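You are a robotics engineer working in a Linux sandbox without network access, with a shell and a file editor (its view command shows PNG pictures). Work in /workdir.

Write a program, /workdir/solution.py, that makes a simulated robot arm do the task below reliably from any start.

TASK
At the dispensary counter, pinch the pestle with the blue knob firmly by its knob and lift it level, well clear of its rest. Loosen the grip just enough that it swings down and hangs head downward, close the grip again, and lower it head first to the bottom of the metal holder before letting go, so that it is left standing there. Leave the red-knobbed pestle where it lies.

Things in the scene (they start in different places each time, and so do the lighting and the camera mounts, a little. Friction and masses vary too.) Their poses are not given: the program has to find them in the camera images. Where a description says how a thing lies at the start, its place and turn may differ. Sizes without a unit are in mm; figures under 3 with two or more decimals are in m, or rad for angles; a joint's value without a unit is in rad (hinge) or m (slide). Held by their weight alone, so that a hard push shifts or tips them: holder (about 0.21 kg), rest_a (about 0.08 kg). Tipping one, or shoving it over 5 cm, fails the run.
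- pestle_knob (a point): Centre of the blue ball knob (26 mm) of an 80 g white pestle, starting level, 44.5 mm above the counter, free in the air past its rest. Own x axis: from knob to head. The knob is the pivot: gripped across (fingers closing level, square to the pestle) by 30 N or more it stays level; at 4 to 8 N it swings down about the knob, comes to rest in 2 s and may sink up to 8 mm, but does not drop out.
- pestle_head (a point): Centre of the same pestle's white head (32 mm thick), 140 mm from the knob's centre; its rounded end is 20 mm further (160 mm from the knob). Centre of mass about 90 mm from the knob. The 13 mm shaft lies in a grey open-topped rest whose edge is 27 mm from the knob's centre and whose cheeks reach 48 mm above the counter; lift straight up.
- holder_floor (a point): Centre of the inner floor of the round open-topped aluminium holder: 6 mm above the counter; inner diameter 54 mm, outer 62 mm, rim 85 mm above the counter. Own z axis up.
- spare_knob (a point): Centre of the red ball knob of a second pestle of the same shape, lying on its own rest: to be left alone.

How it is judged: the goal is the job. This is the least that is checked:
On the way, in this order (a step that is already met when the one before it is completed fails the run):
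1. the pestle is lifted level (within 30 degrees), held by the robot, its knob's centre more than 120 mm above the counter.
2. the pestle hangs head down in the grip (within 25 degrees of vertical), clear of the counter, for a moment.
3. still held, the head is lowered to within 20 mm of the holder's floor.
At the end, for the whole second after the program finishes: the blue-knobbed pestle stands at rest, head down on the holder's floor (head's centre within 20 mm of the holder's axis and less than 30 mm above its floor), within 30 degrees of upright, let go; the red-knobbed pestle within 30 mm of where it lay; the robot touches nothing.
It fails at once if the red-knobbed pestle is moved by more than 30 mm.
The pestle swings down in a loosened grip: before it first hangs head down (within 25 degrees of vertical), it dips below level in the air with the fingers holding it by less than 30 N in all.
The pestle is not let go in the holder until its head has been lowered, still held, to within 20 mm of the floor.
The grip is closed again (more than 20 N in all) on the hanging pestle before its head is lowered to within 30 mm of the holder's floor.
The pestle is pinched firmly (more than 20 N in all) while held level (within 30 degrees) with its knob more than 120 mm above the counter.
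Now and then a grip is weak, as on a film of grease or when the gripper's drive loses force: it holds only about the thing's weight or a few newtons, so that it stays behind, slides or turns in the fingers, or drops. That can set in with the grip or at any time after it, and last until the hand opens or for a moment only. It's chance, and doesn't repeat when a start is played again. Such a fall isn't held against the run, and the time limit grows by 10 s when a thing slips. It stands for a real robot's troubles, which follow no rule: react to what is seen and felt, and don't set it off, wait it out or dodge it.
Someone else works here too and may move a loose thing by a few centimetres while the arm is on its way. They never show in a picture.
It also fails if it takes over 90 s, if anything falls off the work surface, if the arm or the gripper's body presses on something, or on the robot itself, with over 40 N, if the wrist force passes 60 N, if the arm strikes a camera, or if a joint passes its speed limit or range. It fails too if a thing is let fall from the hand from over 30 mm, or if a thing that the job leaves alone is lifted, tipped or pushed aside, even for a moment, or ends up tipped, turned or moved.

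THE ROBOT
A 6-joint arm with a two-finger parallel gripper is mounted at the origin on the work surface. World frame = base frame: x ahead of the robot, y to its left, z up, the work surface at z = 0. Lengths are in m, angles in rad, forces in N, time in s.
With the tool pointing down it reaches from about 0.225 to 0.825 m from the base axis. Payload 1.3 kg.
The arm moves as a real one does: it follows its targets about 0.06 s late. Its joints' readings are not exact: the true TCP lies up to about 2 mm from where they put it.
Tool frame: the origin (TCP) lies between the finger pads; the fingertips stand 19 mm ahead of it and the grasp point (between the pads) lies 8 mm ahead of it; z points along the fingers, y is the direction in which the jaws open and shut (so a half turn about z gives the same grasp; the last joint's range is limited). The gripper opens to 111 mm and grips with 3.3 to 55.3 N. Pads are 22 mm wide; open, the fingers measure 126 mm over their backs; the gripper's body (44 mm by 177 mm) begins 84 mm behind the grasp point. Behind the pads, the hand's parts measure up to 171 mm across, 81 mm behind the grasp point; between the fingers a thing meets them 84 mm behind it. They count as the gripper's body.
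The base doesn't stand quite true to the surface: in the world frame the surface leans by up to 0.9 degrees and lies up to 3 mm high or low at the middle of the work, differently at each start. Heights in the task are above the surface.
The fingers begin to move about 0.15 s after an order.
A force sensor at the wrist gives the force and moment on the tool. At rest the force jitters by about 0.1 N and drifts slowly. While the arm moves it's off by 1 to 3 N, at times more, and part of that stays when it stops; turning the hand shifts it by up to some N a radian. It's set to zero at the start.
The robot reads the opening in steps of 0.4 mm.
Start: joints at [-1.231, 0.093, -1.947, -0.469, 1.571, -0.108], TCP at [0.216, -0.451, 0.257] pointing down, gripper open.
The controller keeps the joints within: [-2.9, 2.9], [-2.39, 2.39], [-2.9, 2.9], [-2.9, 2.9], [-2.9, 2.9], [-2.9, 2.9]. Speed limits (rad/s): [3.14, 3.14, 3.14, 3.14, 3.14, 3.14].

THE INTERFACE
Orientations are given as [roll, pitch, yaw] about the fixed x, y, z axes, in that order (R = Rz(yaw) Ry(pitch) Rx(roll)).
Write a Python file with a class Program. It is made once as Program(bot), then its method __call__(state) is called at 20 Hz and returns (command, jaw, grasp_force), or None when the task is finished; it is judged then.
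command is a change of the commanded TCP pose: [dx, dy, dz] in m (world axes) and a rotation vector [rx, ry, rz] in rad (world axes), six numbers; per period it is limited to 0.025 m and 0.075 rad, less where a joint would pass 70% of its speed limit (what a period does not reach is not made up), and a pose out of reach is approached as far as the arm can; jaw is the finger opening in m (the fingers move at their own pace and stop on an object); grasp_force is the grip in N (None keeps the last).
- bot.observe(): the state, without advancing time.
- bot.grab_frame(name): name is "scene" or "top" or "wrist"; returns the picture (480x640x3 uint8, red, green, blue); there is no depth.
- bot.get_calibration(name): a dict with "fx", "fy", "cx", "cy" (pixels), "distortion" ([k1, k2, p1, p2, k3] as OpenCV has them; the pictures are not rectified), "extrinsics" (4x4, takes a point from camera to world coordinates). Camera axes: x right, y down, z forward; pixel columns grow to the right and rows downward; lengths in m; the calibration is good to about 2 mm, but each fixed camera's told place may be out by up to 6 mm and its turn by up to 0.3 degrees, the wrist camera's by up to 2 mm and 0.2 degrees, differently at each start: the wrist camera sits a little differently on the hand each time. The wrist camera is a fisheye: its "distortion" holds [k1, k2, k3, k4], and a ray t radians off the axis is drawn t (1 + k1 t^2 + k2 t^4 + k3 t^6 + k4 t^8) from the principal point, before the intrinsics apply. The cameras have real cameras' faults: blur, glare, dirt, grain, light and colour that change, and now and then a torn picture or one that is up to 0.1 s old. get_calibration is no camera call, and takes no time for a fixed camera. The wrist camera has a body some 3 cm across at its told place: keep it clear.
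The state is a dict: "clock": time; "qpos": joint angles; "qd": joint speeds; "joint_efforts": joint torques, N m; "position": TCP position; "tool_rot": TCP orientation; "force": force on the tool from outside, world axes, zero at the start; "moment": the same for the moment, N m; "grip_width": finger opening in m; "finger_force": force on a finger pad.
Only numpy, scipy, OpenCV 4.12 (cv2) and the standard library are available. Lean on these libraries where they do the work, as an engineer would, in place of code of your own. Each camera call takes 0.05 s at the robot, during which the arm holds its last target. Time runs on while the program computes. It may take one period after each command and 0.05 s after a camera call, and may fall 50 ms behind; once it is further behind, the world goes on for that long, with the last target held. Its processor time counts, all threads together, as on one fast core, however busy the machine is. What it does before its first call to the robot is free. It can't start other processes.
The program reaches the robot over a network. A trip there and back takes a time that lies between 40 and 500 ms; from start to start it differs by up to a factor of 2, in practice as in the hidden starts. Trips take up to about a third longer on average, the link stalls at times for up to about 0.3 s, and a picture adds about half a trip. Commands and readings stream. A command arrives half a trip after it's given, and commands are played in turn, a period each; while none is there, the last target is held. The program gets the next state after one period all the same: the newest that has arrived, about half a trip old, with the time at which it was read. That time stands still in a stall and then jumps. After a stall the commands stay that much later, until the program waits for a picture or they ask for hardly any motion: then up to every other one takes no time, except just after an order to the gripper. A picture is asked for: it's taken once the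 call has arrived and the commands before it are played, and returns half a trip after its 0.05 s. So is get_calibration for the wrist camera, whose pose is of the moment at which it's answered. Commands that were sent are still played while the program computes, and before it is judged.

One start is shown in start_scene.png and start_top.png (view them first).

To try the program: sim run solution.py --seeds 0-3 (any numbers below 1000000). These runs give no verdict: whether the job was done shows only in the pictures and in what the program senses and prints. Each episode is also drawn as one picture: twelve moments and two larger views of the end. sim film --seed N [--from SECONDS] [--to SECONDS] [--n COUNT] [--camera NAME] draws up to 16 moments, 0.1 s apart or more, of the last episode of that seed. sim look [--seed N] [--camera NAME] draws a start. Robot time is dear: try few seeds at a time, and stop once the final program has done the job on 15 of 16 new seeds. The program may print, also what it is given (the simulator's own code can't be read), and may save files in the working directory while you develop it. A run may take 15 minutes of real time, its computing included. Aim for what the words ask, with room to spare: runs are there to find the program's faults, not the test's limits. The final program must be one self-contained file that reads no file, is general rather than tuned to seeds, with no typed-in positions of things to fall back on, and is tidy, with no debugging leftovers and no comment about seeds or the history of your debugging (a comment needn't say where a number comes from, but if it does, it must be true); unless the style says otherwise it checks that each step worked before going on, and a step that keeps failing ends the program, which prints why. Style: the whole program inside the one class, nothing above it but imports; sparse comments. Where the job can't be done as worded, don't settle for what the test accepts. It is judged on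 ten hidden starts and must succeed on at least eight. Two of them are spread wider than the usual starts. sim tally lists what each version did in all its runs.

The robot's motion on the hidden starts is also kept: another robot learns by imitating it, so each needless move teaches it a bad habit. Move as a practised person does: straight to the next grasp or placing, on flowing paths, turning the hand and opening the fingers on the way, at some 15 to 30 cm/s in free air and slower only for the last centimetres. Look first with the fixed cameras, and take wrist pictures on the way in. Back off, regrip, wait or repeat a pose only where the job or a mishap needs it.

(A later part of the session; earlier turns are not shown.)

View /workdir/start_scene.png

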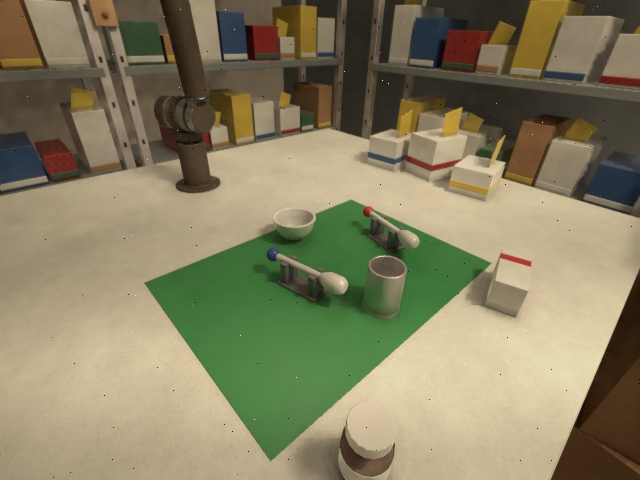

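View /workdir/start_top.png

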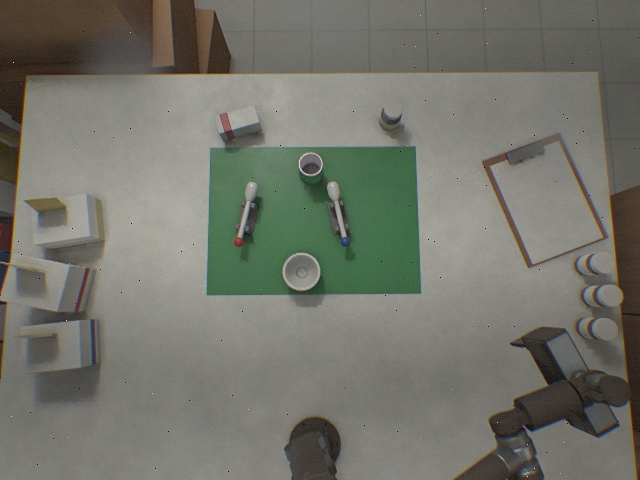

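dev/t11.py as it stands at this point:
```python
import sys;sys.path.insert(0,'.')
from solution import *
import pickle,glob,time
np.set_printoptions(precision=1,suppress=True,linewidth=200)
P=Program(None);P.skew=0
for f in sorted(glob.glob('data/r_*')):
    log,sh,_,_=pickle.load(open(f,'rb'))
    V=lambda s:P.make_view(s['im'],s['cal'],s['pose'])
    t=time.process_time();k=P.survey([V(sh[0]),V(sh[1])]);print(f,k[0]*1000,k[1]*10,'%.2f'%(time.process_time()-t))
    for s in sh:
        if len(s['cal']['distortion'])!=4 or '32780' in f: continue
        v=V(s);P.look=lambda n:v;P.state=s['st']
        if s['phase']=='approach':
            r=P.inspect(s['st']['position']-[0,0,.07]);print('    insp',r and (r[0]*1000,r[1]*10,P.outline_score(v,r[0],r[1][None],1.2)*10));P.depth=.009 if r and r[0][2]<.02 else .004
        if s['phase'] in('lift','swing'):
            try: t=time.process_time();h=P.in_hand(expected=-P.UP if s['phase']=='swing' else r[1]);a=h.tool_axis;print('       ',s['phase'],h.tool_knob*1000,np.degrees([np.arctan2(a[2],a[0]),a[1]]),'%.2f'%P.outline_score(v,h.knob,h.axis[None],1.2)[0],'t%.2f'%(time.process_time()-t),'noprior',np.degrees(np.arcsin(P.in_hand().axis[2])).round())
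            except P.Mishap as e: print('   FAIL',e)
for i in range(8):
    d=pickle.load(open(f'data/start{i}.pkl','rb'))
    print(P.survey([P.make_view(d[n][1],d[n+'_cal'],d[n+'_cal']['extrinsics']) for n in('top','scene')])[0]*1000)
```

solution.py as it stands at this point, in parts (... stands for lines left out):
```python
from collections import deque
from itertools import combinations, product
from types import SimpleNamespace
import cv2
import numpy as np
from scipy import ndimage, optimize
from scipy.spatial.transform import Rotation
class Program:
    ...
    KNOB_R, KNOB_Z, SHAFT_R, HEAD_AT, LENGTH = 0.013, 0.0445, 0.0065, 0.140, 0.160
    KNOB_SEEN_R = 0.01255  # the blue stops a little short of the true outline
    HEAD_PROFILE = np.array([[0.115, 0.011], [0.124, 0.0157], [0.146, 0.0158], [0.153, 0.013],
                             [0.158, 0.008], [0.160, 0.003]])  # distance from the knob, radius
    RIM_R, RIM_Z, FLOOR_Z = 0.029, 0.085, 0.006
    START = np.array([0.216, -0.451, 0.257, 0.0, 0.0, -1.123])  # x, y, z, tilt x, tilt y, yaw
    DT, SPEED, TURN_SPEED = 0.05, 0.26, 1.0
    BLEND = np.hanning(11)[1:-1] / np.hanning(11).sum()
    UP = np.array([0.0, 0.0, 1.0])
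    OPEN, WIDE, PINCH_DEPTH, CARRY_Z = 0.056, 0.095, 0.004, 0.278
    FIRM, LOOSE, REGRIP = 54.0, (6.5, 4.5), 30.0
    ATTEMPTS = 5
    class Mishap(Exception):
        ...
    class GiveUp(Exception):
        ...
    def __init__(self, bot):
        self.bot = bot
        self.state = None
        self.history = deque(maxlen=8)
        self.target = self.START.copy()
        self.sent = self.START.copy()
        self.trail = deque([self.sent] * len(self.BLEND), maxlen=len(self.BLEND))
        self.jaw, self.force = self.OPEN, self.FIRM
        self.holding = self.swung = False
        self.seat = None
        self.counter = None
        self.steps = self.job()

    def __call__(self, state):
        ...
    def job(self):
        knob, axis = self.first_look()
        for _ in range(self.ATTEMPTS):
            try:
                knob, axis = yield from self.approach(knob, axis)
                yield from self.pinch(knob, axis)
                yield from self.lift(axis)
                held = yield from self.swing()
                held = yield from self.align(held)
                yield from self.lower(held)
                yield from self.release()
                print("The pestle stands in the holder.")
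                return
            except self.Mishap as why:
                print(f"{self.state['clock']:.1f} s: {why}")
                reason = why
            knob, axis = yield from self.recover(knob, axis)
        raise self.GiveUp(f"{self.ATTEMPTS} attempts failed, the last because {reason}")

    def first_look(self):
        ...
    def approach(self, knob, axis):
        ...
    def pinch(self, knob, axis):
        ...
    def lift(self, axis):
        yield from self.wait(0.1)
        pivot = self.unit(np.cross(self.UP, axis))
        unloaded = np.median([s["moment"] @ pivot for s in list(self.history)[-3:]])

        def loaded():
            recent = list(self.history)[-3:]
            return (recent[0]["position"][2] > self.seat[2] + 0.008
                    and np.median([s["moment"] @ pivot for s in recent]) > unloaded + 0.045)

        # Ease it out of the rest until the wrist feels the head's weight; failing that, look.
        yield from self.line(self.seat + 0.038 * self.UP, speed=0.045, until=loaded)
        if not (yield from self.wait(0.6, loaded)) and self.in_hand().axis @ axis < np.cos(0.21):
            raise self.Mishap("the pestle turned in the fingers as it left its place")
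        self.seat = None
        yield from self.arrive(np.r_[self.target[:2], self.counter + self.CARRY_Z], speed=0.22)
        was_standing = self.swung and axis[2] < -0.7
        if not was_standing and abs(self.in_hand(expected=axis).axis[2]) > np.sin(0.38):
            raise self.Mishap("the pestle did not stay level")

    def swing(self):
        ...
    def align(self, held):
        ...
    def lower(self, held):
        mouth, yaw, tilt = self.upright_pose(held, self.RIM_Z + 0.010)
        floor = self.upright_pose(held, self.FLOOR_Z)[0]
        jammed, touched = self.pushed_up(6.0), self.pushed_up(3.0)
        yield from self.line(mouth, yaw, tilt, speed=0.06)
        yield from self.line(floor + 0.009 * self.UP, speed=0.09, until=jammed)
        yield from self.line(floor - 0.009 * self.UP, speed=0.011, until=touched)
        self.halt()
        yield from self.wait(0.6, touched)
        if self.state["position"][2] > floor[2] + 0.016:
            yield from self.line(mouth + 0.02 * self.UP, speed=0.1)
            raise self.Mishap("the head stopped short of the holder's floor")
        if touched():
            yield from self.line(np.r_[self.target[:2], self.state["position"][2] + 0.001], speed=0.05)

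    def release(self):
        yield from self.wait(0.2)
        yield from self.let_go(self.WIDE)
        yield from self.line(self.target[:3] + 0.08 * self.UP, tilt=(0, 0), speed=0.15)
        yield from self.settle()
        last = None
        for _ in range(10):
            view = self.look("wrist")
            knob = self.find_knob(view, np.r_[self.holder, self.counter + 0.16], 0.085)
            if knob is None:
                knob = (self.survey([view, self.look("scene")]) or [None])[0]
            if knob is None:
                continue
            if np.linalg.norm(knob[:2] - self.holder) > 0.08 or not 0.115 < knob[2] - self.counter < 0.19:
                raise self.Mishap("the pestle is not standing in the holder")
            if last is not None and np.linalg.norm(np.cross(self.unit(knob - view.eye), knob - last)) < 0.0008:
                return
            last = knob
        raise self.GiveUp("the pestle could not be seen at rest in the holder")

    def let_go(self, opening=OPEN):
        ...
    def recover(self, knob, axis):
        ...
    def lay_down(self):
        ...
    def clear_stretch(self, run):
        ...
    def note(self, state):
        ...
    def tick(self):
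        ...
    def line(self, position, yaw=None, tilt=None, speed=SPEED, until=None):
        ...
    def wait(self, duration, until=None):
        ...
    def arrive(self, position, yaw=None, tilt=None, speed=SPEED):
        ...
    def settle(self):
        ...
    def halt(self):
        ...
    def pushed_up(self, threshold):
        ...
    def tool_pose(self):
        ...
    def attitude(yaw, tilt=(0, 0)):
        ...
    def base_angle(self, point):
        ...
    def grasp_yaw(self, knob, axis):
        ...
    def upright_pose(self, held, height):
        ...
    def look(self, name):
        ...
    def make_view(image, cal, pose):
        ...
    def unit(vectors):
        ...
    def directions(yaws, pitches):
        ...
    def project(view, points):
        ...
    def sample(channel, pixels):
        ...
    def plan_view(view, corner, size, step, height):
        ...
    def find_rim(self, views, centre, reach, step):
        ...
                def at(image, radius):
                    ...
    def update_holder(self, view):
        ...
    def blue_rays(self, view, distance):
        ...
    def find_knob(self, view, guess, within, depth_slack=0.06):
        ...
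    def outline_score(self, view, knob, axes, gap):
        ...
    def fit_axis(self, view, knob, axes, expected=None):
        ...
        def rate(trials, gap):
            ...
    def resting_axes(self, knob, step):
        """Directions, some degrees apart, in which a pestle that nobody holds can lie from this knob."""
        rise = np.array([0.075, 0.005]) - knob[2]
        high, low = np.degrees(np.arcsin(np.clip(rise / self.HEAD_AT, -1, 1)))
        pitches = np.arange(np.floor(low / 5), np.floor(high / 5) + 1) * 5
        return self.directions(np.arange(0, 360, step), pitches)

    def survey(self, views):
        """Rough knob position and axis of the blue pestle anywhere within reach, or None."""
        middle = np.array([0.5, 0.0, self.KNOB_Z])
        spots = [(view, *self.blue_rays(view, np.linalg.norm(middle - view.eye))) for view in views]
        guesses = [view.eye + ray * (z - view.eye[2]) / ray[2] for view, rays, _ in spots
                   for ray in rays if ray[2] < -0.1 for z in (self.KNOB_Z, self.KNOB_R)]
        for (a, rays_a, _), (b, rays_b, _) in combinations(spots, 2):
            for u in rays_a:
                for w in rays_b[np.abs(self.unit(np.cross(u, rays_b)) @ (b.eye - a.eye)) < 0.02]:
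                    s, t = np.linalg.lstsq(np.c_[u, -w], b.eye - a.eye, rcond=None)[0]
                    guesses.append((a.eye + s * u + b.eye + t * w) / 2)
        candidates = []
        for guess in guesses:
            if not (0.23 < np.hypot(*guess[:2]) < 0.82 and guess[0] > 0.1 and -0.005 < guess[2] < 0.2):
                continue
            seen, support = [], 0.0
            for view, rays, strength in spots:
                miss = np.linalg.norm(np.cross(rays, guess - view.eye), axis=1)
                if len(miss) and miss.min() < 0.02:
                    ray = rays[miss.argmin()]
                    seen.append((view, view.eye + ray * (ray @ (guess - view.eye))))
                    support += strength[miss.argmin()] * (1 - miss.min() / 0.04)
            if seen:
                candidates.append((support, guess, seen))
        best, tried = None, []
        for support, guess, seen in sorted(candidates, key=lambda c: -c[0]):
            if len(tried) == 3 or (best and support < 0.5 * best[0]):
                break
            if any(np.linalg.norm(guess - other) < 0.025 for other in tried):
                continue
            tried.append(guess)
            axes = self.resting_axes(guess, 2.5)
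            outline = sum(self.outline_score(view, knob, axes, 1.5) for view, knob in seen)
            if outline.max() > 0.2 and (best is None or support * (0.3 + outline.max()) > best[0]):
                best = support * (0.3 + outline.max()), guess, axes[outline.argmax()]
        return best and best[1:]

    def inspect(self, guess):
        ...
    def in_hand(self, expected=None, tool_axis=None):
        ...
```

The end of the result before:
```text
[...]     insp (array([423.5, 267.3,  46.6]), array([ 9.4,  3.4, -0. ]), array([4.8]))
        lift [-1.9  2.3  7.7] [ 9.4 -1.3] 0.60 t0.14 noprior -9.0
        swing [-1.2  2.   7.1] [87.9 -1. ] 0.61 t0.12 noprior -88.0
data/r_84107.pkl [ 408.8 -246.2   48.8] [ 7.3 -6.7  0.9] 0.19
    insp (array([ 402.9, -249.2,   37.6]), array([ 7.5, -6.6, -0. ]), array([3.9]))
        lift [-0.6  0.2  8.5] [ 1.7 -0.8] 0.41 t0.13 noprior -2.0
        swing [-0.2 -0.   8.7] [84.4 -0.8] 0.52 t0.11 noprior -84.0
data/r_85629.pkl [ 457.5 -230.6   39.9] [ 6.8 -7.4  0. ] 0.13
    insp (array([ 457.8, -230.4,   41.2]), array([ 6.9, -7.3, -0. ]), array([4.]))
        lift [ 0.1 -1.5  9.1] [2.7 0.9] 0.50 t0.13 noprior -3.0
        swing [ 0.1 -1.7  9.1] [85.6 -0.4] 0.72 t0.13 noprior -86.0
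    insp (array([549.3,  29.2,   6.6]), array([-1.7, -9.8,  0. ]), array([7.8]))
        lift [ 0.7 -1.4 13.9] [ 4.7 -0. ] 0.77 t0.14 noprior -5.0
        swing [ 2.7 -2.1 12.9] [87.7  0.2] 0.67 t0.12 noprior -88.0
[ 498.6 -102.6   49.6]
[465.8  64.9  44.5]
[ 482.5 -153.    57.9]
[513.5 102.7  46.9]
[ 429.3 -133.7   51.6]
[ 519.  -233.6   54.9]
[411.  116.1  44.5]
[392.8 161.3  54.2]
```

```bash
cd /workdir; python3 - <<'E'
s=open('solution.py').read()
a=s.index("        pitches = np.arange(np.floor(low / 5)");b=s.index("    def survey")
s=s[:a]+'''        yaw_step, pitch_step = (step, 5) if high > -10 else (3 * step, 1.25 * step)
        return self.directions(np.arange(0, 360, yaw_step), np.arange(low, high + 1, pitch_step))

'''+s[b:]
open('solution.py','w').write(s)
E
python3 dev/t11.py | grep -v -e lift -e swing | head -60
cat > dev/t12.py <<'E'
import pickle,glob,numpy as np,os
for f in sorted(glob.glob('data/r_*'),key=os.path.getmtime):
    log=pickle.load(open(f,'rb'))[0];l=[x for x in log if x['phase']=='lower'];r=[x for x in log if x['phase']=='release']
    if not r: continue
    i=max(k for k in range(len(log)) if log[k]['phase']=='lower');j=i
    while log[j-1]['phase']=='lower': j-=1
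    l=log[j:i+1];z0=l[0]['sent'][2];pred=z0-(.022+.079)
    z=np.array([x['sent'][2] for x in l]);pos=min(x['position'][2] for x in l)
    print(f,'contact-pred %.1f'%((pos-pred)*1e3),'deepest cmd %.1f'%((z.min()-pos)*1e3),'F %.1f'%(max(x['force'][2] for x in l+r[:12])-l[0]['force'][2]),'mid F %.1f'%max(np.linalg.norm(x['force']-l[0]['force']) for x in l if x['position'][2]>pos+.005),'t %.1f'%(len(l)*.05))
E
python3 dev/t12.py
```

```text
data/r_18003.pkl [ 460.4 -284.2   47.4] [ 9.6 -2.6  1.3] 0.26
    insp (array([ 458.8, -281.2,   36.9]), array([ 9.6, -2.7,  0. ]), array([3.8]))
    insp (array([ 455.8, -131.9,   13.1]), array([ 9.6, -2.7,  0. ]), array([7.7]))
data/r_21747.pkl [ 519.  -233.6   54.9] [ 9.2 -3.8 -0.2] 0.16
    insp (array([ 524.3, -238.4,   46.2]), array([ 9.2, -3.8, -0. ]), array([3.8]))
data/r_22686.pkl [424.4 147.8  52.8] [9.9 1.3 0. ] 0.11
    insp (array([419.3, 151.4,  44. ]), array([ 9.9,  1.1, -0. ]), array([7.]))
    insp (array([294.5, -94.7,  10. ]), array([ 0.6, 10. ,  0. ]), array([3.4]))
    insp (array([ 460.7, -163.4,   15. ]), array([8.9, 4.5, 0. ]), array([7.8]))
data/r_25729.pkl [366.3 329.8  47.8] [ 9.7 -2.6  0.4] 0.19
    insp (array([368.3, 325.5,  40.2]), array([ 9.7, -2.5,  0. ]), array([6.1]))
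data/r_28075.pkl [ 413.5 -294.3   56.1] [ 9.8 -1.7 -1.1] 0.18
    insp (array([ 411.6, -298.5,   41.7]), array([ 9.9, -1.4,  0. ]), array([4.3]))
data/r_3116.pkl [ 479.4 -122.4   42.3] [ 9.7  2.6 -0.1] 0.11
    insp (array([ 478.6, -116.6,   45.5]), array([ 9.7,  2.2, -0. ]), array([7.2]))
    insp (array([ 529.3, -104.7,   53.1]), array([ 9.5,  1.9, -2.5]), array([7.9]))
    insp (array([ 527.3, -105.3,   51.8]), array([ 9.5,  1.9, -2.5]), array([7.9]))
data/r_32780.pkl [360.8 333.8  44.5] [9.8 1.3 1.5] 0.16
data/r_3445.pkl [ 561.2 -132.5   46.9] [10.   0.  -0.4] 0.09
    insp (array([ 560. , -135.3,   43.3]), array([10. , -0.1, -0. ]), array([7.4]))
    insp (array([ 385.2, -120. ,   10.7]), array([10. , -0.5,  0. ]), array([7.9]))
data/r_45057.pkl [392.8 161.3  54.2] [10.   0.  -0.1] 0.12
    insp (array([390.6, 166.3,  44.9]), array([10. , -0.2,  0. ]), array([7.3]))
data/r_65801.pkl [ 365.2 -215.8   41.8] [ 6.4 -7.6 -0.9] 0.18
    insp (array([ 369.4, -214.4,   40.7]), array([ 6.8, -7.3,  0. ]), array([4.3]))
    insp (array([583.9, 118.7, 157.9]), array([ 3. ,  0.1, -9.6]), array([5.2]))
data/r_66157.pkl [ 429.3 -133.7   51.6] [10.  -0.9  0.1] 0.10
    insp (array([ 431.2, -133.7,   47.4]), array([ 9.9, -1.1,  0. ]), array([7.]))
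data/r_66679.pkl [391.7 222.6  38.6] [ 9.5 -3.   0.2] 0.11
    insp (array([390.5, 225.6,  43.5]), array([ 9.6, -2.9, -0. ]), array([7.]))
    insp (array([397.2, 226.4,  48. ]), array([ 9.4, -3.4, -0. ]), array([7.5]))
    insp (array([397.7, 228.7,  46.5]), array([ 9.4, -3.5,  0. ]), array([7.5]))
    insp (array([294.4,  36.8,   7.8]), array([-0.2, 10. , -0. ]), array([5.4]))
data/r_67029.pkl [559.7 209.7  44.5] [ 9.7 -2.6 -0.2] 0.11
    insp (array([558.2, 209. ,  44.4]), array([ 9.5, -3.1, -0. ]), array([6.8]))
data/r_69160.pkl [409.2 113.8  48.9] [ 9.8 -1.7 -0.6] 0.12
    insp (array([414.1, 114.5,  45.2]), array([ 9.8, -2. , -0. ]), array([7.3]))
data/r_75601.pkl [360.8 333.8  44.5] [9.8 1.3 1.5] 0.14
    insp (array([353. , 320.4,  38.7]), array([9.9, 1.4, 0. ]), array([4.5]))
    insp (array([452.1, 203.3,  18.1]), array([10. ,  0.2,  0. ]), array([7.9]))
data/r_76167.pkl [431.   87.8  43.5] [ 8.7  5.  -0.2] 0.11
    insp (array([434.1,  83.8,  44.3]), array([ 8.8,  4.7, -0. ]), array([5.9]))
    insp (array([661.9, -85.7,   4.9]), array([-6.3,  7.8,  0. ]), array([6.7]))
data/r_82897.pkl [423.2 268.6  54.4] [9.2 3.8 0.8] 0.16
    insp (array([423.5, 267.3,  46.6]), array([ 9.5,  3.3, -0. ]), array([4.6]))
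data/r_84107.pkl [ 408.8 -246.2   48.8] [ 7.3 -6.7  1.2] 0.21
    insp (array([ 402.9, -249.2,   37.6]), array([ 7.4, -6.7, -0. ]), array([3.]))
data/r_85629.pkl [ 457.5 -230.6   39.9] [ 6.8 -7.4  0.1] 0.13
    insp (array([ 457.8, -230.4,   41.2]), array([ 6.9, -7.3, -0. ]), array([4.]))
    insp (array([549.3,  29.2,   6.6]), array([-1.7, -9.8, -0. ]), array([7.8]))
[ 498.6 -102.6   49.6]
[465.8  64.9  44.5]
[ 482.5 -153.    57.9]
[513.5 102.7  46.9]
[ 429.3 -133.7   51.6]
[ 519.  -233.6   54.9]
[411.  116.1  44.5]
[392.8 161.3  54.2]
data/r_45057.pkl contact-pred 0.5 deepest cmd -8.3 F 14.8 mid F 3.6 t 2.8
data/r_69160.pkl contact-pred -3.9 deepest cmd -6.2 F 9.6 mid F 3.1 t 3.1
data/r_21747.pkl contact-pred 0.6 deepest cmd -7.3 F 13.1 mid F 2.1 t 3.0
data/r_66157.pkl contact-pred 3.8 deepest cmd -7.7 F 16.5 mid F 2.0 t 2.8
data/r_3116.pkl contact-pred 0.3 deepest cmd -6.7 F 12.2 mid F 2.3 t 3.1
data/r_22686.pkl contact-pred -3.2 deepest cmd -5.5 F 9.3 mid F 2.3 t 3.4
data/r_3445.pkl contact-pred -2.4 deepest cmd -7.2 F 13.2 mid F 3.2 t 3.1
data/r_65801.pkl contact-pred -0.1 deepest cmd -7.0 F 12.0 mid F 2.6 t 3.1
data/r_66679.pkl contact-pred 3.9 deepest cmd -7.7 F 11.3 mid F 2.2 t 2.6
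data/r_76167.pkl contact-pred 1.7 deepest cmd -7.2 F 11.5 mid F 2.1 t 2.9
data/r_85629.pkl contact-pred -0.8 deepest cmd -6.3 F 12.9 mid F 2.7 t 2.9
data/r_84107.pkl contact-pred -1.7 deepest cmd -5.1 F 11.7 mid F 2.3 t 3.1
data/r_28075.pkl contact-pred 2.2 deepest cmd -7.3 F 13.8 mid F 2.5 t 2.9
data/r_18003.pkl contact-pred -1.7 deepest cmd -7.4 F 12.5 mid F 3.1 t 3.1
data/r_75601.pkl contact-pred 4.2 deepest cmd -8.2 F 12.4 mid F 3.2 t 2.8
data/r_82897.pkl contact-pred -3.8 deepest cmd -6.2 F 11.2 mid F 2.5 t 2.9
data/r_25729.pkl contact-pred -1.4 deepest cmd -5.8 F 8.7 mid F 1.4 t 3.2
data/r_67029.pkl contact-pred 0.8 deepest cmd -6.4 F 11.8 mid F 2.3 t 2.9
```

```bash
cd /workdir; python3 - <<'E'
s=open('solution.py').read()
def rep(a,b,n=1):
    global s
    assert s.count(a)==n,a
    s=s.replace(a,b)
a=s.index("        jammed, touched =");b=s.index("    def release")
s=s[:a]+'''        jammed, pressed = self.pushed_up(6.0), self.pushed_up(3.2)

        def stopped():
            return jammed() or (pressed() and self.state["position"][2] < floor[2] + 0.010)

        yield from self.line(mouth, yaw, tilt, speed=0.06)
        yield from self.line(floor + 0.009 * self.UP, speed=0.09, until=stopped)
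        yield from self.line(floor - 0.009 * self.UP, speed=0.011, until=stopped)
        self.halt()
        felt = yield from self.wait(0.8, stopped)
        height = self.state["position"][2]
        if height > floor[2] + 0.015:
            yield from self.line(mouth + 0.02 * self.UP, speed=0.1)
            raise self.Mishap("the head stopped short of the holder's floor")
        if felt:  # take the load off before opening
            yield from self.line(np.r_[self.target[:2], height + 0.001], speed=0.05)

'''+s[b:]
rep("0.038 * self.UP, speed=0.045","0.038 * self.UP, speed=0.036")
rep("self.seat[2] + 0.008","self.seat[2] + 0.007")
rep("""        self.seat = None
        self.counter = None
""","""        self.calibration = self.hand_eye = self.shoulder_offset = self.overview = None
        self.holder = self.counter = None  # x, y of the holder's axis; height of the counter
        self.seat = None  # where the pestle was gripped, until it is clear of that place
        self.depth = self.skew = 0.0  # knob ahead of the TCP; degrees off square in the fingers
""")
rep("""        for _ in range(self.ATTEMPTS):
            try:
""","""        for attempt in range(1, self.ATTEMPTS + 1):
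            try:
""")
rep("""                reason = why
            knob, axis = yield from self.recover(knob, axis)
        raise self.GiveUp(f"{self.ATTEMPTS} attempts failed, the last because {reason}")
""","""                if attempt == self.ATTEMPTS:
                    raise self.GiveUp(f"{attempt} attempts failed, the last because {why}")
            knob, axis = yield from self.recover(knob, axis)
""")
open('solution.py','w').write(s)
E
cat solution.py; awk 'length>120' solution.py
```

```text
from collections import deque
from itertools import combinations, product
from types import SimpleNamespace

import cv2
import numpy as np
from scipy import ndimage, optimize
from scipy.spatial.transform import Rotation


class Program:
    """Pinch the blue-knobbed pestle, let it swing head down and stand it in the holder."""

    KNOB_R, KNOB_Z, SHAFT_R, HEAD_AT, LENGTH = 0.013, 0.0445, 0.0065, 0.140, 0.160
    KNOB_SEEN_R = 0.01255  # the blue stops a little short of the true outline
    HEAD_PROFILE = np.array([[0.115, 0.011], [0.124, 0.0157], [0.146, 0.0158], [0.153, 0.013],
                             [0.158, 0.008], [0.160, 0.003]])  # distance from the knob, radius
    RIM_R, RIM_Z, FLOOR_Z = 0.029, 0.085, 0.006

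    START = np.array([0.216, -0.451, 0.257, 0.0, 0.0, -1.123])  # x, y, z, tilt x, tilt y, yaw
    DT, SPEED, TURN_SPEED = 0.05, 0.26, 1.0
    BLEND = np.hanning(11)[1:-1] / np.hanning(11).sum()
    UP = np.array([0.0, 0.0, 1.0])
    OPEN, WIDE, PINCH_DEPTH, CARRY_Z = 0.056, 0.095, 0.004, 0.278
    FIRM, LOOSE, REGRIP = 54.0, (6.5, 4.5), 30.0
    ATTEMPTS = 5

    class Mishap(Exception):
        """A step went wrong; the pestle has to be picked up afresh."""

    class GiveUp(Exception):
        """The job cannot go on."""

    def __init__(self, bot):
        self.bot = bot
        self.state = None
        self.history = deque(maxlen=8)
        self.target = self.START.copy()
        self.sent = self.START.copy()
        self.trail = deque([self.sent] * len(self.BLEND), maxlen=len(self.BLEND))
        self.jaw, self.force = self.OPEN, self.FIRM
        self.holding = self.swung = False
        self.calibration = self.hand_eye = self.shoulder_offset = self.overview = None
        self.holder = self.counter = None  # x, y of the holder's axis; height of the counter
        self.seat = None  # where the pestle was gripped, until it is clear of that place
        self.depth = self.skew = 0.0  # knob ahead of the TCP; degrees off square in the fingers
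        self.steps = self.job()

    def __call__(self, state):
        self.note(state)
        try:
            return next(self.steps), self.jaw, self.force
        except StopIteration:
            return None
        except self.GiveUp as why:
            print(f"Giving up: {why}")
            return None

    # The job

    def job(self):
        knob, axis = self.first_look()
        for attempt in range(1, self.ATTEMPTS + 1):
            try:
                knob, axis = yield from self.approach(knob, axis)
                yield from self.pinch(knob, axis)
                yield from self.lift(axis)
                held = yield from self.swing()
                held = yield from self.align(held)
                yield from self.lower(held)
                yield from self.release()
                print("The pestle stands in the holder.")
                return
            except self.Mishap as why:
                print(f"{self.state['clock']:.1f} s: {why}")
                if attempt == self.ATTEMPTS:
                    raise self.GiveUp(f"{attempt} attempts failed, the last because {why}")
            knob, axis = yield from self.recover(knob, axis)

    def first_look(self):
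        self.calibration = {name: self.bot.get_calibration(name) for name in ("top", "scene", "wrist")}
        self.note(self.bot.observe())
        self.hand_eye = np.linalg.inv(self.tool_pose()) @ self.calibration["wrist"]["extrinsics"]
        x, y, _ = self.state["position"]
        self.shoulder_offset = np.hypot(x, y) * np.sin(np.arctan2(y, x) - self.state["qpos"][0])
        for _ in range(4):
            views = [self.look("top"), self.look("scene")]
            self.overview = views[0]
            self.holder = self.find_rim(views, np.array([0.55, 0.0]), 0.42, 0.002)
            pestle = self.survey(views)
            if self.holder is not None and pestle is not None:
                return pestle
        raise self.GiveUp("the fixed cameras do not show both the blue pestle and the holder")

    def approach(self, knob, axis):
        self.jaw = self.OPEN
        for _ in range(4):
            hover = np.r_[knob[:2], max(knob[2], self.KNOB_Z) + 0.07]
            yaw = self.grasp_yaw(knob, axis)
            far = np.linalg.norm(hover[:2] - self.target[:2]) > 0.08
            yield from self.line(hover + far * 0.025 * self.UP, yaw)
            yield from self.arrive(hover, speed=0.15)
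            seen = self.inspect(knob)
            if seen is None:
                continue
            knob, axis = seen
            if (np.linalg.norm((knob - hover)[:2]) < 0.025 and knob[2] < hover[2] - 0.05
                    and abs(self.grasp_yaw(knob, axis) - yaw) < 0.5):
                return knob, axis
        raise self.Mishap("the wrist camera does not find the pestle lying still under the hand")

    def pinch(self, knob, axis):
        if self.counter is None:
            self.counter = np.clip((knob[2] - self.KNOB_Z) / 2, -0.005, 0.005)
            knob[2] = self.counter + self.KNOB_Z
        knob[2] = max(knob[2], self.counter + self.KNOB_R)
        grasp = np.r_[knob[:2], max(knob[2] + self.PINCH_DEPTH, self.counter + 0.022)]
        self.depth = grasp[2] - knob[2]
        blocked = self.pushed_up(8.0)
        yield from self.line(grasp + 0.035 * self.UP, self.grasp_yaw(knob, axis), speed=0.14)
        yield from self.line(grasp + 0.010 * self.UP, speed=0.10, until=blocked)
        yield from self.line(grasp, speed=0.05, until=blocked)
        yield from self.settle()
        if blocked():
            raise self.Mishap("the fingers met something on the way down")
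        self.seat = grasp
        self.jaw, self.force = 0.0, self.FIRM
        firm = yield from self.wait(2.0, lambda: self.state["finger_force"] > 32)
        if not firm or not 0.021 < self.state["grip_width"] < 0.029:
            raise self.Mishap("the fingers did not close firmly on the knob")
        self.holding = True
        self.skew = np.degrees(np.arcsin(axis @ self.tool_pose()[:3, 1]))

    def lift(self, axis):
        yield from self.wait(0.1)
        pivot = self.unit(np.cross(self.UP, axis))
        unloaded = np.median([s["moment"] @ pivot for s in list(self.history)[-3:]])

        def loaded():
            recent = list(self.history)[-3:]
            return (recent[0]["position"][2] > self.seat[2] + 0.007
                    and np.median([s["moment"] @ pivot for s in recent]) > unloaded + 0.045)

        # Ease it out of the rest until the wrist feels the head's weight; failing that, look.
        yield from self.line(self.seat + 0.038 * self.UP, speed=0.036, until=loaded)
        if not (yield from self.wait(0.6, loaded)) and self.in_hand().axis @ axis < np.cos(0.21):
            raise self.Mishap("the pestle turned in the fingers as it left its place")
        self.seat = None
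        yield from self.arrive(np.r_[self.target[:2], self.counter + self.CARRY_Z], speed=0.22)
        was_standing = self.swung and axis[2] < -0.7
        if not was_standing and abs(self.in_hand(expected=axis).axis[2]) > np.sin(0.38):
            raise self.Mishap("the pestle did not stay level")

    def swing(self):
        for force in self.LOOSE:
            self.force = force
            yield from self.wait(2.1)
            self.force = self.REGRIP
            if not (yield from self.wait(1.8, lambda: self.state["finger_force"] > 22)):
                raise self.Mishap("the grip did not close again")
            held = self.in_hand(expected=-self.UP)
            if held.axis[2] < -np.cos(0.38):
                self.swung = True
                self.update_holder(held.view)
                return held
        raise self.Mishap("the pestle did not swing down")

    def align(self, held):
        """Bring the pestle, plumb, to just above the holder's mouth."""
        for _ in range(4):
            yield from self.arrive(*self.upright_pose(held, self.RIM_Z + 0.022), speed=0.22)
            held = self.in_hand(tool_axis=held.tool_axis)  # the head's outline is lost against the holder
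            if not self.update_holder(held.view):
                self.update_holder(self.look("scene"))
                held = self.in_hand(expected=-self.UP)
                continue
            head = held.knob + self.HEAD_AT * held.axis
            if np.linalg.norm(head[:2] - self.holder) < 0.015:
                return held
        raise self.Mishap("the head could not be lined up with the holder")

    def lower(self, held):
        mouth, yaw, tilt = self.upright_pose(held, self.RIM_Z + 0.010)
        floor = self.upright_pose(held, self.FLOOR_Z)[0]
        jammed, pressed = self.pushed_up(6.0), self.pushed_up(3.2)

        def stopped():
            return jammed() or (pressed() and self.state["position"][2] < floor[2] + 0.010)

        yield from self.line(mouth, yaw, tilt, speed=0.06)
        yield from self.line(floor + 0.009 * self.UP, speed=0.09, until=stopped)
        yield from self.line(floor - 0.009 * self.UP, speed=0.011, until=stopped)
        self.halt()
        felt = yield from self.wait(0.8, stopped)
        height = self.state["position"][2]
        if height > floor[2] + 0.015:
            yield from self.line(mouth + 0.02 * self.UP, speed=0.1)
            raise self.Mishap("the head stopped short of the holder's floor")
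        if felt:  # take the load off before opening
            yield from self.line(np.r_[self.target[:2], height + 0.001], speed=0.05)

    def release(self):
        yield from self.wait(0.2)
        yield from self.let_go(self.WIDE)
        yield from self.line(self.target[:3] + 0.08 * self.UP, tilt=(0, 0), speed=0.15)
        yield from self.settle()
        last = None
        for _ in range(10):
            view = self.look("wrist")
            knob = self.find_knob(view, np.r_[self.holder, self.counter + 0.16], 0.085)
            if knob is None:
                knob = (self.survey([view, self.look("scene")]) or [None])[0]
            if knob is None:
                continue
            if np.linalg.norm(knob[:2] - self.holder) > 0.08 or not 0.115 < knob[2] - self.counter < 0.19:
                raise self.Mishap("the pestle is not standing in the holder")
            if last is not None and np.linalg.norm(np.cross(self.unit(knob - view.eye), knob - last)) < 0.0008:
                return
            last = knob
        raise self.GiveUp("the pestle could not be seen at rest in the holder")

    def let_go(self, opening=OPEN):
        self.holding = False
        self.jaw = opening
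        yield from self.wait(0.35)
        if not (yield from self.wait(2.0, lambda: self.state["grip_width"] > 0.032)):
            raise self.GiveUp("the fingers do not open")

    # Mishaps

    def recover(self, knob, axis):
        """Get the pestle lying free and the hand above it; return where it lies."""
        was_holding, self.holding = self.holding, False
        seat, self.seat = self.seat, None
        yield from self.settle()
        still_held = was_holding and self.state["grip_width"] > 0.006 and self.state["finger_force"] > 0.2
        if still_held and seat is not None:
            yield from self.line(seat, speed=0.07)
            yield from self.settle()
        elif still_held:
            knob, axis = yield from self.lay_down()
        yield from self.let_go()
        if seat is not None or (still_held and self.target[2] < 0.1):
            return knob, axis
        yield from self.line(np.r_[self.target[:2], max(self.target[2], 0.25)], tilt=(0, 0))
        yield from self.settle()
        for _ in range(4):
            pestle = self.survey([self.look(name) for name in ("scene", "top", "wrist")])
            if pestle is not None:
                return pestle
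        raise self.GiveUp("the pestle is nowhere to be seen within reach")

    def lay_down(self):
        """Touch the hanging head to a clear stretch of counter and draw the knob back and down."""
        run = 0.23
        knob, axis = self.clear_stretch(run)
        high = self.LENGTH + self.PINCH_DEPTH + 0.004
        yield from self.line(np.r_[self.target[:2], self.counter + self.CARRY_Z], tilt=(0, 0))
        yield from self.line(np.r_[(knob + run * axis)[:2], self.target[2]], self.grasp_yaw(knob, axis), speed=0.2)
        for angle in np.linspace(0, np.arccos(0.024 / high), 12):
            if self.state["grip_width"] < 0.006:
                break
            point = knob + run * (1 - np.sin(angle)) * axis
            yield from self.line(np.r_[point[:2], self.counter + high * np.cos(angle)], speed=0.12)
            self.force = self.LOOSE[0]
        yield from self.settle()
        return knob, axis

    def clear_stretch(self, run):
        step, size, corner = 0.005, 200, np.array([0.0, -0.5])
        plan = ndimage.gaussian_filter(self.plan_view(self.overview, corner, size, step, 0.03), 0.7)
        free = np.hypot(*np.gradient(plan)) < 0.05
        clearance = ndimage.distance_transform_edt(free) * step
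        radius, bearing, turn = (g.ravel() for g in np.meshgrid(
            np.arange(0.3, 0.62, 0.01), np.arange(-0.8, 0.8, 0.025), np.linspace(-1.8, 1.8, 19)))
        knobs = radius[:, None] * np.c_[np.cos(bearing), np.sin(bearing)]
        axes = np.c_[np.cos(bearing + turn), np.sin(bearing + turn)]
        points = knobs + np.linspace(0, run, 10)[:, None, None] * axes
        cells = np.moveaxis((points - corner) / step, -1, 0)
        room = ndimage.map_coordinates(clearance, cells, order=0).min(0)
        room = np.minimum(room, np.linalg.norm(points - self.holder, axis=-1).min(0) - 0.05)
        reach = np.linalg.norm(points, axis=-1)
        glare = ndimage.map_coordinates(plan, cells, order=0).mean(0)  # it shows best on dark ground
        score = (np.minimum(room, 0.06) - 0.015 * glare - (reach.max(0) > 0.72) - (reach.min(0) < 0.29)
                 - 0.02 * np.linalg.norm(points[-1] - self.target[:2], axis=1))
        best = score.argmax()
        return np.r_[knobs[best], self.counter + self.KNOB_R], np.r_[axes[best], 0.0]

    # Motion

    def note(self, state):
        self.state = state
        if not self.history or state["clock"] > self.history[-1]["clock"]:
            self.history.append(state)

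    def tick(self):
        """Send one period's command; averaging the recent targets rounds corners, starts and stops."""
        self.trail.append(self.target.copy())
        pose = self.BLEND @ np.array(self.trail)
        turn = self.attitude(pose[5], pose[3:5]) * self.attitude(self.sent[5], self.sent[3:5]).inv()
        command = np.r_[pose[:3] - self.sent[:3], turn.as_rotvec()]
        self.sent = pose
        yield command
        if self.holding and self.state["grip_width"] < 0.018:
            raise self.Mishap("the knob slipped out of the fingers")

    def line(self, position, yaw=None, tilt=None, speed=SPEED, until=None):
        start = self.target
        goal = np.r_[position, start[3:5] if tilt is None else tilt, start[5] if yaw is None else yaw]
        change = goal - start
< truncated lines 311-362 >
...s[0])
        if axis[2] < -0.98:
            return self.target[5]
        if axis[2] < -0.7:
            return base + (heading - base + np.pi / 2) % np.pi - np.pi / 2
        return base + np.clip((heading - base + np.pi) % (2 * np.pi) - np.pi, -2.82, 2.82)

    def upright_pose(self, held, height):
        """Hand pose that has the pestle plumb on the holder's axis, its end at the given height."""
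        base = self.base_angle(self.holder)
        yaw = np.clip(self.target[5], base - 2.0, base + 2.0)
        plumb = Rotation.align_vectors([-self.UP], [self.attitude(yaw).apply(held.tool_axis)])[0]
        tilt = plumb.as_rotvec()[:2]
        knob = np.r_[self.holder, self.counter + height + self.LENGTH]
        return knob - self.attitude(yaw, tilt).apply(held.tool_knob), yaw, tilt

    # Seeing

    def look(self, name):
        for _ in range(3):
            image = self.bot.grab_frame(name)
            self.note(self.bot.observe())
            calm = np.abs(self.state["qd"]).max() < 0.06
            if calm or name != "wrist":
                break
        cal = self.calibration[name]
        pose = cal["extrinsics"]
        if name == "wrist":
            pose = self.tool_pose() @ self.hand_eye
            if calm and np.linalg.norm(self.state["position"] - self.sent[:3]) > 0.015:
                self.sent = np.r_[self.state["position"], self.sent[3:]]  # the arm fell short of its target
                self.halt()
        return self.make_view(image, cal, pose)

    @staticmethod
    def make_view(image, cal, pose):
        median = cv2.medianBlur(image, 3)
        clean = np.where(cv2.absdiff(image, median) > 70, median, image)
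        r, g, b = cv2.split(cv2.GaussianBlur(clean.astype(np.float32), (0, 0), 0.6))
        other, white = np.maximum(r, g), np.log(0.7 * r + 0.3 * b + 10)
        blue = (b - other) / (b + other + 20)
        cast = np.clip(np.percentile(blue[::4, ::4], 85), -0.05, 0.05)
        return SimpleNamespace(
            K=np.array([[cal["fx"], 0, cal["cx"]], [0, cal["fy"], cal["cy"]], [0, 0, 1.0]]),
            D=np.array(cal["distortion"], float), lens=cv2.fisheye if len(cal["distortion"]) == 4 else cv2,
            R=pose[:3, :3], eye=pose[:3, 3], white=white, pale=2 * (white - np.log(g + 10)),
            blue=np.maximum(blue - cast, 0), chroma=b - (r + g) / 2, clear=np.ones_like(r))

    @staticmethod
    def unit(vectors):
        return vectors / np.maximum(np.linalg.norm(vectors, axis=-1, keepdims=True), 1e-9)

    @staticmethod
    def directions(yaws, pitches):
        yaw, pitch = (g.ravel() for g in np.meshgrid(np.radians(yaws), np.radians(pitches)))
        return np.c_[np.cos(yaw) * np.cos(pitch), np.sin(yaw) * np.cos(pitch), np.sin(pitch)]

    @staticmethod
    def project(view, points):
        local = ((points - view.eye) @ view.R).reshape(-1, 1, 3)
        local[..., 2] = np.maximum(local[..., 2], 1e-3)
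        pixels = view.lens.projectPoints(local, np.zeros(3), np.zeros(3), view.K, view.D)[0]
        return pixels.reshape(*points.shape[:-1], 2)

    @staticmethod
    def sample(channel, pixels):
        return cv2.remap(channel, pixels.astype(np.float32), None, cv2.INTER_LINEAR, borderMode=cv2.BORDER_REPLICATE)

    @staticmethod
    def plan_view(view, corner, size, step, height):
        """The picture redrawn on a level plane, rows along x and columns along y."""
        to_camera = view.R.T @ np.c_[[0, step, 0], [step, 0, 0], np.r_[corner, height] - view.eye]
        maps = view.lens.initUndistortRectifyMap(
            view.K, view.D, np.linalg.inv(to_camera), np.eye(3), (size, size), cv2.CV_32FC1)
        return cv2.remap(view.white, *maps, cv2.INTER_LINEAR, borderMode=cv2.BORDER_REPLICATE)

    def find_rim(self, views, centre, reach, step):
        """Centre of the circle that the holder's rim makes, or None. Further views only confirm it."""
        margin = int(0.04 / step)
        size = int(2 * reach / step)
        corner = centre - reach
        scores = []
        for view in views:
            plan = self.plan_view(view, corner - margin * step, size + 2 * margin, step,
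                                  (self.counter or 0.0) + self.RIM_Z)
            slope = np.array(np.gradient(plan, step), np.float32)
            slope /= np.hypot(*slope) + 15
            score = np.zeros((size, size), np.float32)
            for cx, cy, _ in self.directions(np.arange(32) * 11.25, [0]).tolist():
                def at(image, radius):
                    x, y = (round(margin + radius * c / step) for c in (cx, cy))
                    return image[..., x:x + size, y:y + size]

                ridge = at(plan, self.RIM_R) - np.maximum(at(plan, self.RIM_R - 0.0055), at(plan, self.RIM_R + 0.0055))
                gx, gy = at(slope, self.RIM_R + 0.0022)
                fall = -(gx * cx + gy * cy)
                edge = np.maximum(fall, -0.6 * fall) - 1.5 * np.abs(gx * cy - gy * cx)
                score += np.clip(ridge / 0.24, 0, 0.5) + np.maximum(edge, 0)
            scores.append(score / 32)
        slack = np.ones((int(0.04 / step) | 1,) * 2, np.uint8)
        total = scores[0] + sum(cv2.dilate(score, slack) for score in scores[1:])
        peak = np.unravel_index(total.argmax(), total.shape)
        if total[peak] < 0.52 * len(views):
            return None
        weight = np.maximum(total - total[peak] + 0.2 * abs(scores[0][peak]) + 1e-3, 0)
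        labels = ndimage.label(weight)[0]
        return corner + step * np.array(ndimage.center_of_mass(weight, labels, labels[peak]))

    def update_holder(self, view):
        rim = self.find_rim([view], self.holder, 0.07, 0.001)
        if rim is not None:
            self.holder = rim
        return rim is not None

    def blue_rays(self, view, distance):
        """Rays to knob-sized blue spots, with their strengths, strongest first."""
        radius = view.K[0, 0] * self.KNOB_R / distance
        spot = cv2.GaussianBlur(view.blue, (0, 0), radius / 2) - cv2.blur(view.blue, (int(4 * radius) | 1,) * 2)
        peaks = spot == cv2.dilate(spot, np.ones((int(3 * radius) | 1,) * 2, np.uint8))
        rows, cols = np.nonzero(peaks & (spot > 0.025))
        order = np.argsort(-spot[rows, cols])[:40]
        if not len(order):
            return np.zeros((0, 3)), np.zeros(0)
        flat = view.lens.undistortPoints(np.c_[cols, rows][order, None].astype(float), view.K, view.D)
        return self.unit(np.c_[flat[:, 0], np.ones(len(order))] @ view.R.T), spot[rows, cols][order]

    def find_knob(self, view, guess, within, depth_slack=0.06):
        """Centre of the ball whose outline a wrist picture shows near the guess, or None."""
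        distance = np.linalg.norm(guess - view.eye)
        rays = self.blue_rays(view, distance)[0]
        for ray in rays[np.linalg.norm(np.cross(rays, guess - view.eye), axis=1) < within][:2]:
            frame = Rotation.align_vectors([ray], [self.UP])[0].as_matrix()
            spokes = self.directions(np.arange(48) * 7.5, [0]) @ frame.T
            centre = np.array([0, 0, distance])
            room = np.array([0.02, 0.02, depth_slack])
            bounds = centre - room, centre + room
            for _ in range(2):
                points = frame @ centre + spokes[:, None] * np.linspace(0.5, 1.5, 41)[:, None] * self.KNOB_R
                profiles = self.sample(view.chroma, self.project(view, view.eye + points))
                fall = -ndimage.gaussian_filter1d(profiles, 1.5, order=1)
                strength = np.maximum(fall.max(1), 0)
                edge = self.unit(points[np.arange(48), fall.argmax(1)])[strength >= 0.4 * np.median(strength)] @ frame
                fit = optimize.least_squares(
                    lambda c: (np.linalg.norm(np.cross(edge, c), axis=1) - self.KNOB_SEEN_R) * 1000,
                    centre, bounds=bounds, loss="cauchy", f_scale=0.3, x_scale=[1, 1, 10], max_nfev=30)
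                centre = fit.x
            knob = view.eye + frame @ centre
            blueness = np.median(self.sample(view.blue, self.project(view, knob + 0.007 * spokes[None])))
            if np.sum(np.abs(fit.fun) < 0.7) >= 14 and blueness > 0.04:
                return knob
        return None

    def outline_score(self, view, knob, axes, gap):
        """How well edges in the picture follow the pestle's outline, for each trial axis."""
        along, radius = self.HEAD_PROFILE.T
        sight = self.unit(knob + self.HEAD_AT * axes - view.eye)
        side = self.unit(np.cross(axes, sight))
        angles = np.linspace(-2.05, 2.05, 14)[:, None]
        normals = np.cos(angles) * np.cross(sight, side)[:, None] + np.sin(angles) * side[:, None]
        axial = np.einsum("nkj,nj->nk", normals, axes)[..., None]
        outermost = (axial * along + np.sqrt(np.maximum(1 - axial ** 2, 0)) * radius).argmax(-1)[..., None]
        head = along[outermost] * axes[:, None] + radius[outermost] * self.unit(normals - axial * axes[:, None])
        flanks = np.tile([1, -1], 5)[:, None] * side[:, None]
        shaft = np.repeat(np.linspace(0.04, 0.104, 5), 2)[:, None] * axes[:, None] + self.SHAFT_R * flanks
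        points = knob + np.concatenate([head, shaft], 1)
        pixels = self.project(view, points)
        across = gap * self.unit(self.project(view, points + 0.001 * np.concatenate([normals, flanks], 1)) - pixels)
        score = 0.0
        for channel, reversed_weight in ((view.white, 0.7), (view.pale, 0.0)):
            step, drift = (self.sample(channel, pixels - d) - self.sample(channel, pixels + d)
                           for d in (across, across[..., ::-1] * [1, -1]))
            edge = np.maximum(np.abs(step) - 2 * np.abs(drift), 0) / (np.abs(step) + 0.05)
            score = np.maximum(score, np.where(step > 0, 1, reversed_weight) * edge)
        clear = self.sample(view.clear, pixels)
        return (score * clear).sum(1) / np.maximum(clear.sum(1), 0.75 * clear.shape[1])

    def fit_axis(self, view, knob, axes, expected=None):
        """Best axis near one of the trial axes, and its score; an expected axis is mildly favoured."""
        def rate(trials, gap):
            off = 0.0 if expected is None else np.arccos(np.clip(trials @ expected, -1, 1))
            return self.outline_score(view, knob, trials, gap) * np.interp(off, [0.1, 0.3], [1, 0.7])

        spread = self.directions(*[np.linspace(-0.6, 0.6, 5)] * 2)
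        fine = np.vstack([Rotation.align_vectors([axis], [[1, 0, 0]])[0].apply(spread)
                          for axis in axes[np.argsort(-rate(axes, 2.0))[:12]]])
        score = rate(fine, 1.2)
        return fine[score.argmax()], score.max()

    def resting_axes(self, knob, step):
        """Directions, some degrees apart, in which a pestle that nobody holds can lie from this knob."""
        rise = np.array([0.075, 0.005]) - knob[2]
        high, low = np.degrees(np.arcsin(np.clip(rise / self.HEAD_AT, -1, 1)))
        yaw_step, pitch_step = (step, 5) if high > -10 else (3 * step, 1.25 * step)
        return self.directions(np.arange(0, 360, yaw_step), np.arange(low, high + 1, pitch_step))

    def survey(self, views):
        """Rough knob position and axis of the blue pestle anywhere within reach, or None."""
        middle = np.array([0.5, 0.0, self.KNOB_Z])
        spots = [(view, *self.blue_rays(view, np.linalg.norm(middle - view.eye))) for view in views]
        guesses = [view.eye + ray * (z - view.eye[2]) / ray[2] for view, rays, _ in spots
                   for ray in rays if ray[2] < -0.1 for z in (self.KNOB_Z, self.KNOB_R)]
        for (a, rays_a, _), (b, rays_b, _) in combinations(spots, 2):
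            for u in rays_a:
                for w in rays_b[np.abs(self.unit(np.cross(u, rays_b)) @ (b.eye - a.eye)) < 0.02]:
                    s, t = np.linalg.lstsq(np.c_[u, -w], b.eye - a.eye, rcond=None)[0]
                    guesses.append((a.eye + s * u + b.eye + t * w) / 2)
        candidates = []
        for guess in guesses:
            if not (0.23 < np.hypot(*guess[:2]) < 0.82 and guess[0] > 0.1 and -0.005 < guess[2] < 0.2):
                continue
            seen, support = [], 0.0
            for view, rays, strength in spots:
                miss = np.linalg.norm(np.cross(rays, guess - view.eye), axis=1)
                if len(miss) and miss.min() < 0.02:
                    ray = rays[miss.argmin()]
                    seen.append((view, view.eye + ray * (ray @ (guess - view.eye))))
                    support += strength[miss.argmin()] * (1 - miss.min() / 0.04)
            if seen:
                candidates.append((support, guess, seen))
        best, tried = None, []
        for support, guess, seen in sorted(candidates, key=lambda c: -c[0]):
            if len(tried) == 3 or (best and support < 0.5 * best[0]):
                break
            if any(np.linalg.norm(guess - other) < 0.025 for other in tried):
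                continue
            tried.append(guess)
            axes = self.resting_axes(guess, 2.5)
            outline = sum(self.outline_score(view, knob, axes, 1.5) for view, knob in seen)
            if outline.max() > 0.2 and (best is None or support * (0.3 + outline.max()) > best[0]):
                best = support * (0.3 + outline.max()), guess, axes[outline.argmax()]
        return best and best[1:]

    def inspect(self, guess):
        view = self.look("wrist")
        knob = self.find_knob(view, guess, 0.09)
        if knob is None:
            return None
        axis, score = self.fit_axis(view, knob, self.resting_axes(knob, 1.0))
        if abs(axis[2]) < 0.14:  # one view from above cannot tell so slight a slope from level
            axis = self.unit(axis * [1, 1, 0])
        return (knob, axis) if score > 0.2 else None

    def in_hand(self, expected=None, tool_axis=None):
        """How the pestle sits in the fingers, from a wrist picture; only its knob if the axis is given."""
        for _ in range(3):
            view = self.look("wrist")
            pose = self.tool_pose()
            turn, origin = pose[:3, :3], pose[:3, 3]
            knob = self.find_knob(view, origin + (self.depth + 0.0015) * turn[:, 2], 0.018, 0.003)
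            if knob is None:
                continue
            if tool_axis is None:
                fingers = np.array(list(product((-0.0125, 0.0125), (-0.025, 0.025), (-0.03, 0.02))))
                outline = cv2.convexHull(self.project(view, origin + fingers @ turn.T).astype(np.int32))
                cv2.fillConvexPoly(view.clear, outline, 0)
                axes = self.directions(np.arange(-30, 110), np.linspace(-6, 6, 17) + self.skew)[:, [0, 2, 1]]
                axis, score = self.fit_axis(view, knob, axes @ turn.T, expected)
            else:
                axis, score = turn @ tool_axis, 1.0
            if score > 0.16:
                return SimpleNamespace(view=view, knob=knob, axis=axis,
                                       tool_knob=(knob - origin) @ turn, tool_axis=axis @ turn)
        raise self.Mishap("the wrist camera does not show the pestle in the fingers")
```

```bash
cd /workdir; python3 - <<'E'
s=open('solution.py').read()
a="""speed=0.12)
            self.force = self.LOOSE[0]
"""
assert a in s
s=s.replace(a,"""speed=0.12)
            if point[2] < high and high * np.cos(angle) < self.LENGTH:
                self.force = self.LOOSE[0]
""".replace("point[2] < high and ",""))
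open('solution.py','w').write(s)
E
sim run solution.py --seeds 2000-2007
```

```text
seed 2000: ran (23.69 s, 0.07 s of it while the program computed)
  peaks (forces smoothed over 0.04 s; joint_speed as a share of its limit): {'wrist_N': 9.79, 'joint_speed': 0.21}; upsets: ['holder was moved 18 mm at 14.4 s']
  printed:
    The pestle stands in the holder.
seed 2001: ran (23.41 s, 0.12 s of it while the program computed)
  peaks (forces smoothed over 0.04 s; joint_speed as a share of its limit): {'wrist_N': 8.29, 'joint_speed': 0.43}
  printed:
    The pestle stands in the holder.
seed 2002: ran (21.8 s, 0.05 s of it while the program computed)
  peaks (forces smoothed over 0.04 s; joint_speed as a share of its limit): {'wrist_N': 7.62, 'joint_speed': 0.24}
  printed:
    The pestle stands in the holder.
seed 2003: ran (20.66 s, 0.12 s of it while the program computed)
  peaks (forces smoothed over 0.04 s; joint_speed as a share of its limit): {'wrist_N': 10.29, 'joint_speed': 0.24}
  printed:
    The pestle stands in the holder.
seed 2004: ran (21.96 s, 0.18 s of it while the program computed)
  peaks (forces smoothed over 0.04 s; joint_speed as a share of its limit): {'wrist_N': 10.85, 'joint_speed': 0.21}; upsets: ['holder was moved 35 mm at 3.4 s']
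  printed:
    The pestle stands in the holder.
seed 2005: ran (20.7 s, 0.18 s of it while the program computed)
  peaks (forces smoothed over 0.04 s; joint_speed as a share of its limit): {'wrist_N': 10.55, 'joint_speed': 0.22}
  printed:
    The pestle stands in the holder.
seed 2006: ran (21.42 s, 0.11 s of it while the program computed)
  peaks (forces smoothed over 0.04 s; joint_speed as a share of its limit): {'wrist_N': 9.58, 'joint_speed': 0.25}; upsets: ['holder was moved 24 mm at 4.7 s']
  printed:
    The pestle stands in the holder.
seed 2007: ran (24.37 s, 0.05 s of it while the program computed)
  peaks (forces smoothed over 0.04 s; joint_speed as a share of its limit): {'wrist_N': 9.45, 'joint_speed': 0.24}; upsets: ['holder was moved 34 mm at 3.7 s']
  printed:
    The pestle stands in the holder.
seed 2000 drawn, picture: /workdir/pics/film_39_2000.png
seed 2001 drawn, picture: /workdir/pics/film_39_2001.png
seed 2002 drawn, picture: /workdir/pics/film_39_2002.png
seed 2003 drawn, picture: /workdir/pics/film_39_2003.png
seed 2004 drawn, picture: /workdir/pics/film_39_2004.png
seed 2005 drawn, picture: /workdir/pics/film_39_2005.png
seed 2006 drawn, picture: /workdir/pics/film_39_2006.png
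seed 2007 drawn, picture: /workdir/pics/film_39_2007.png
8 run
```

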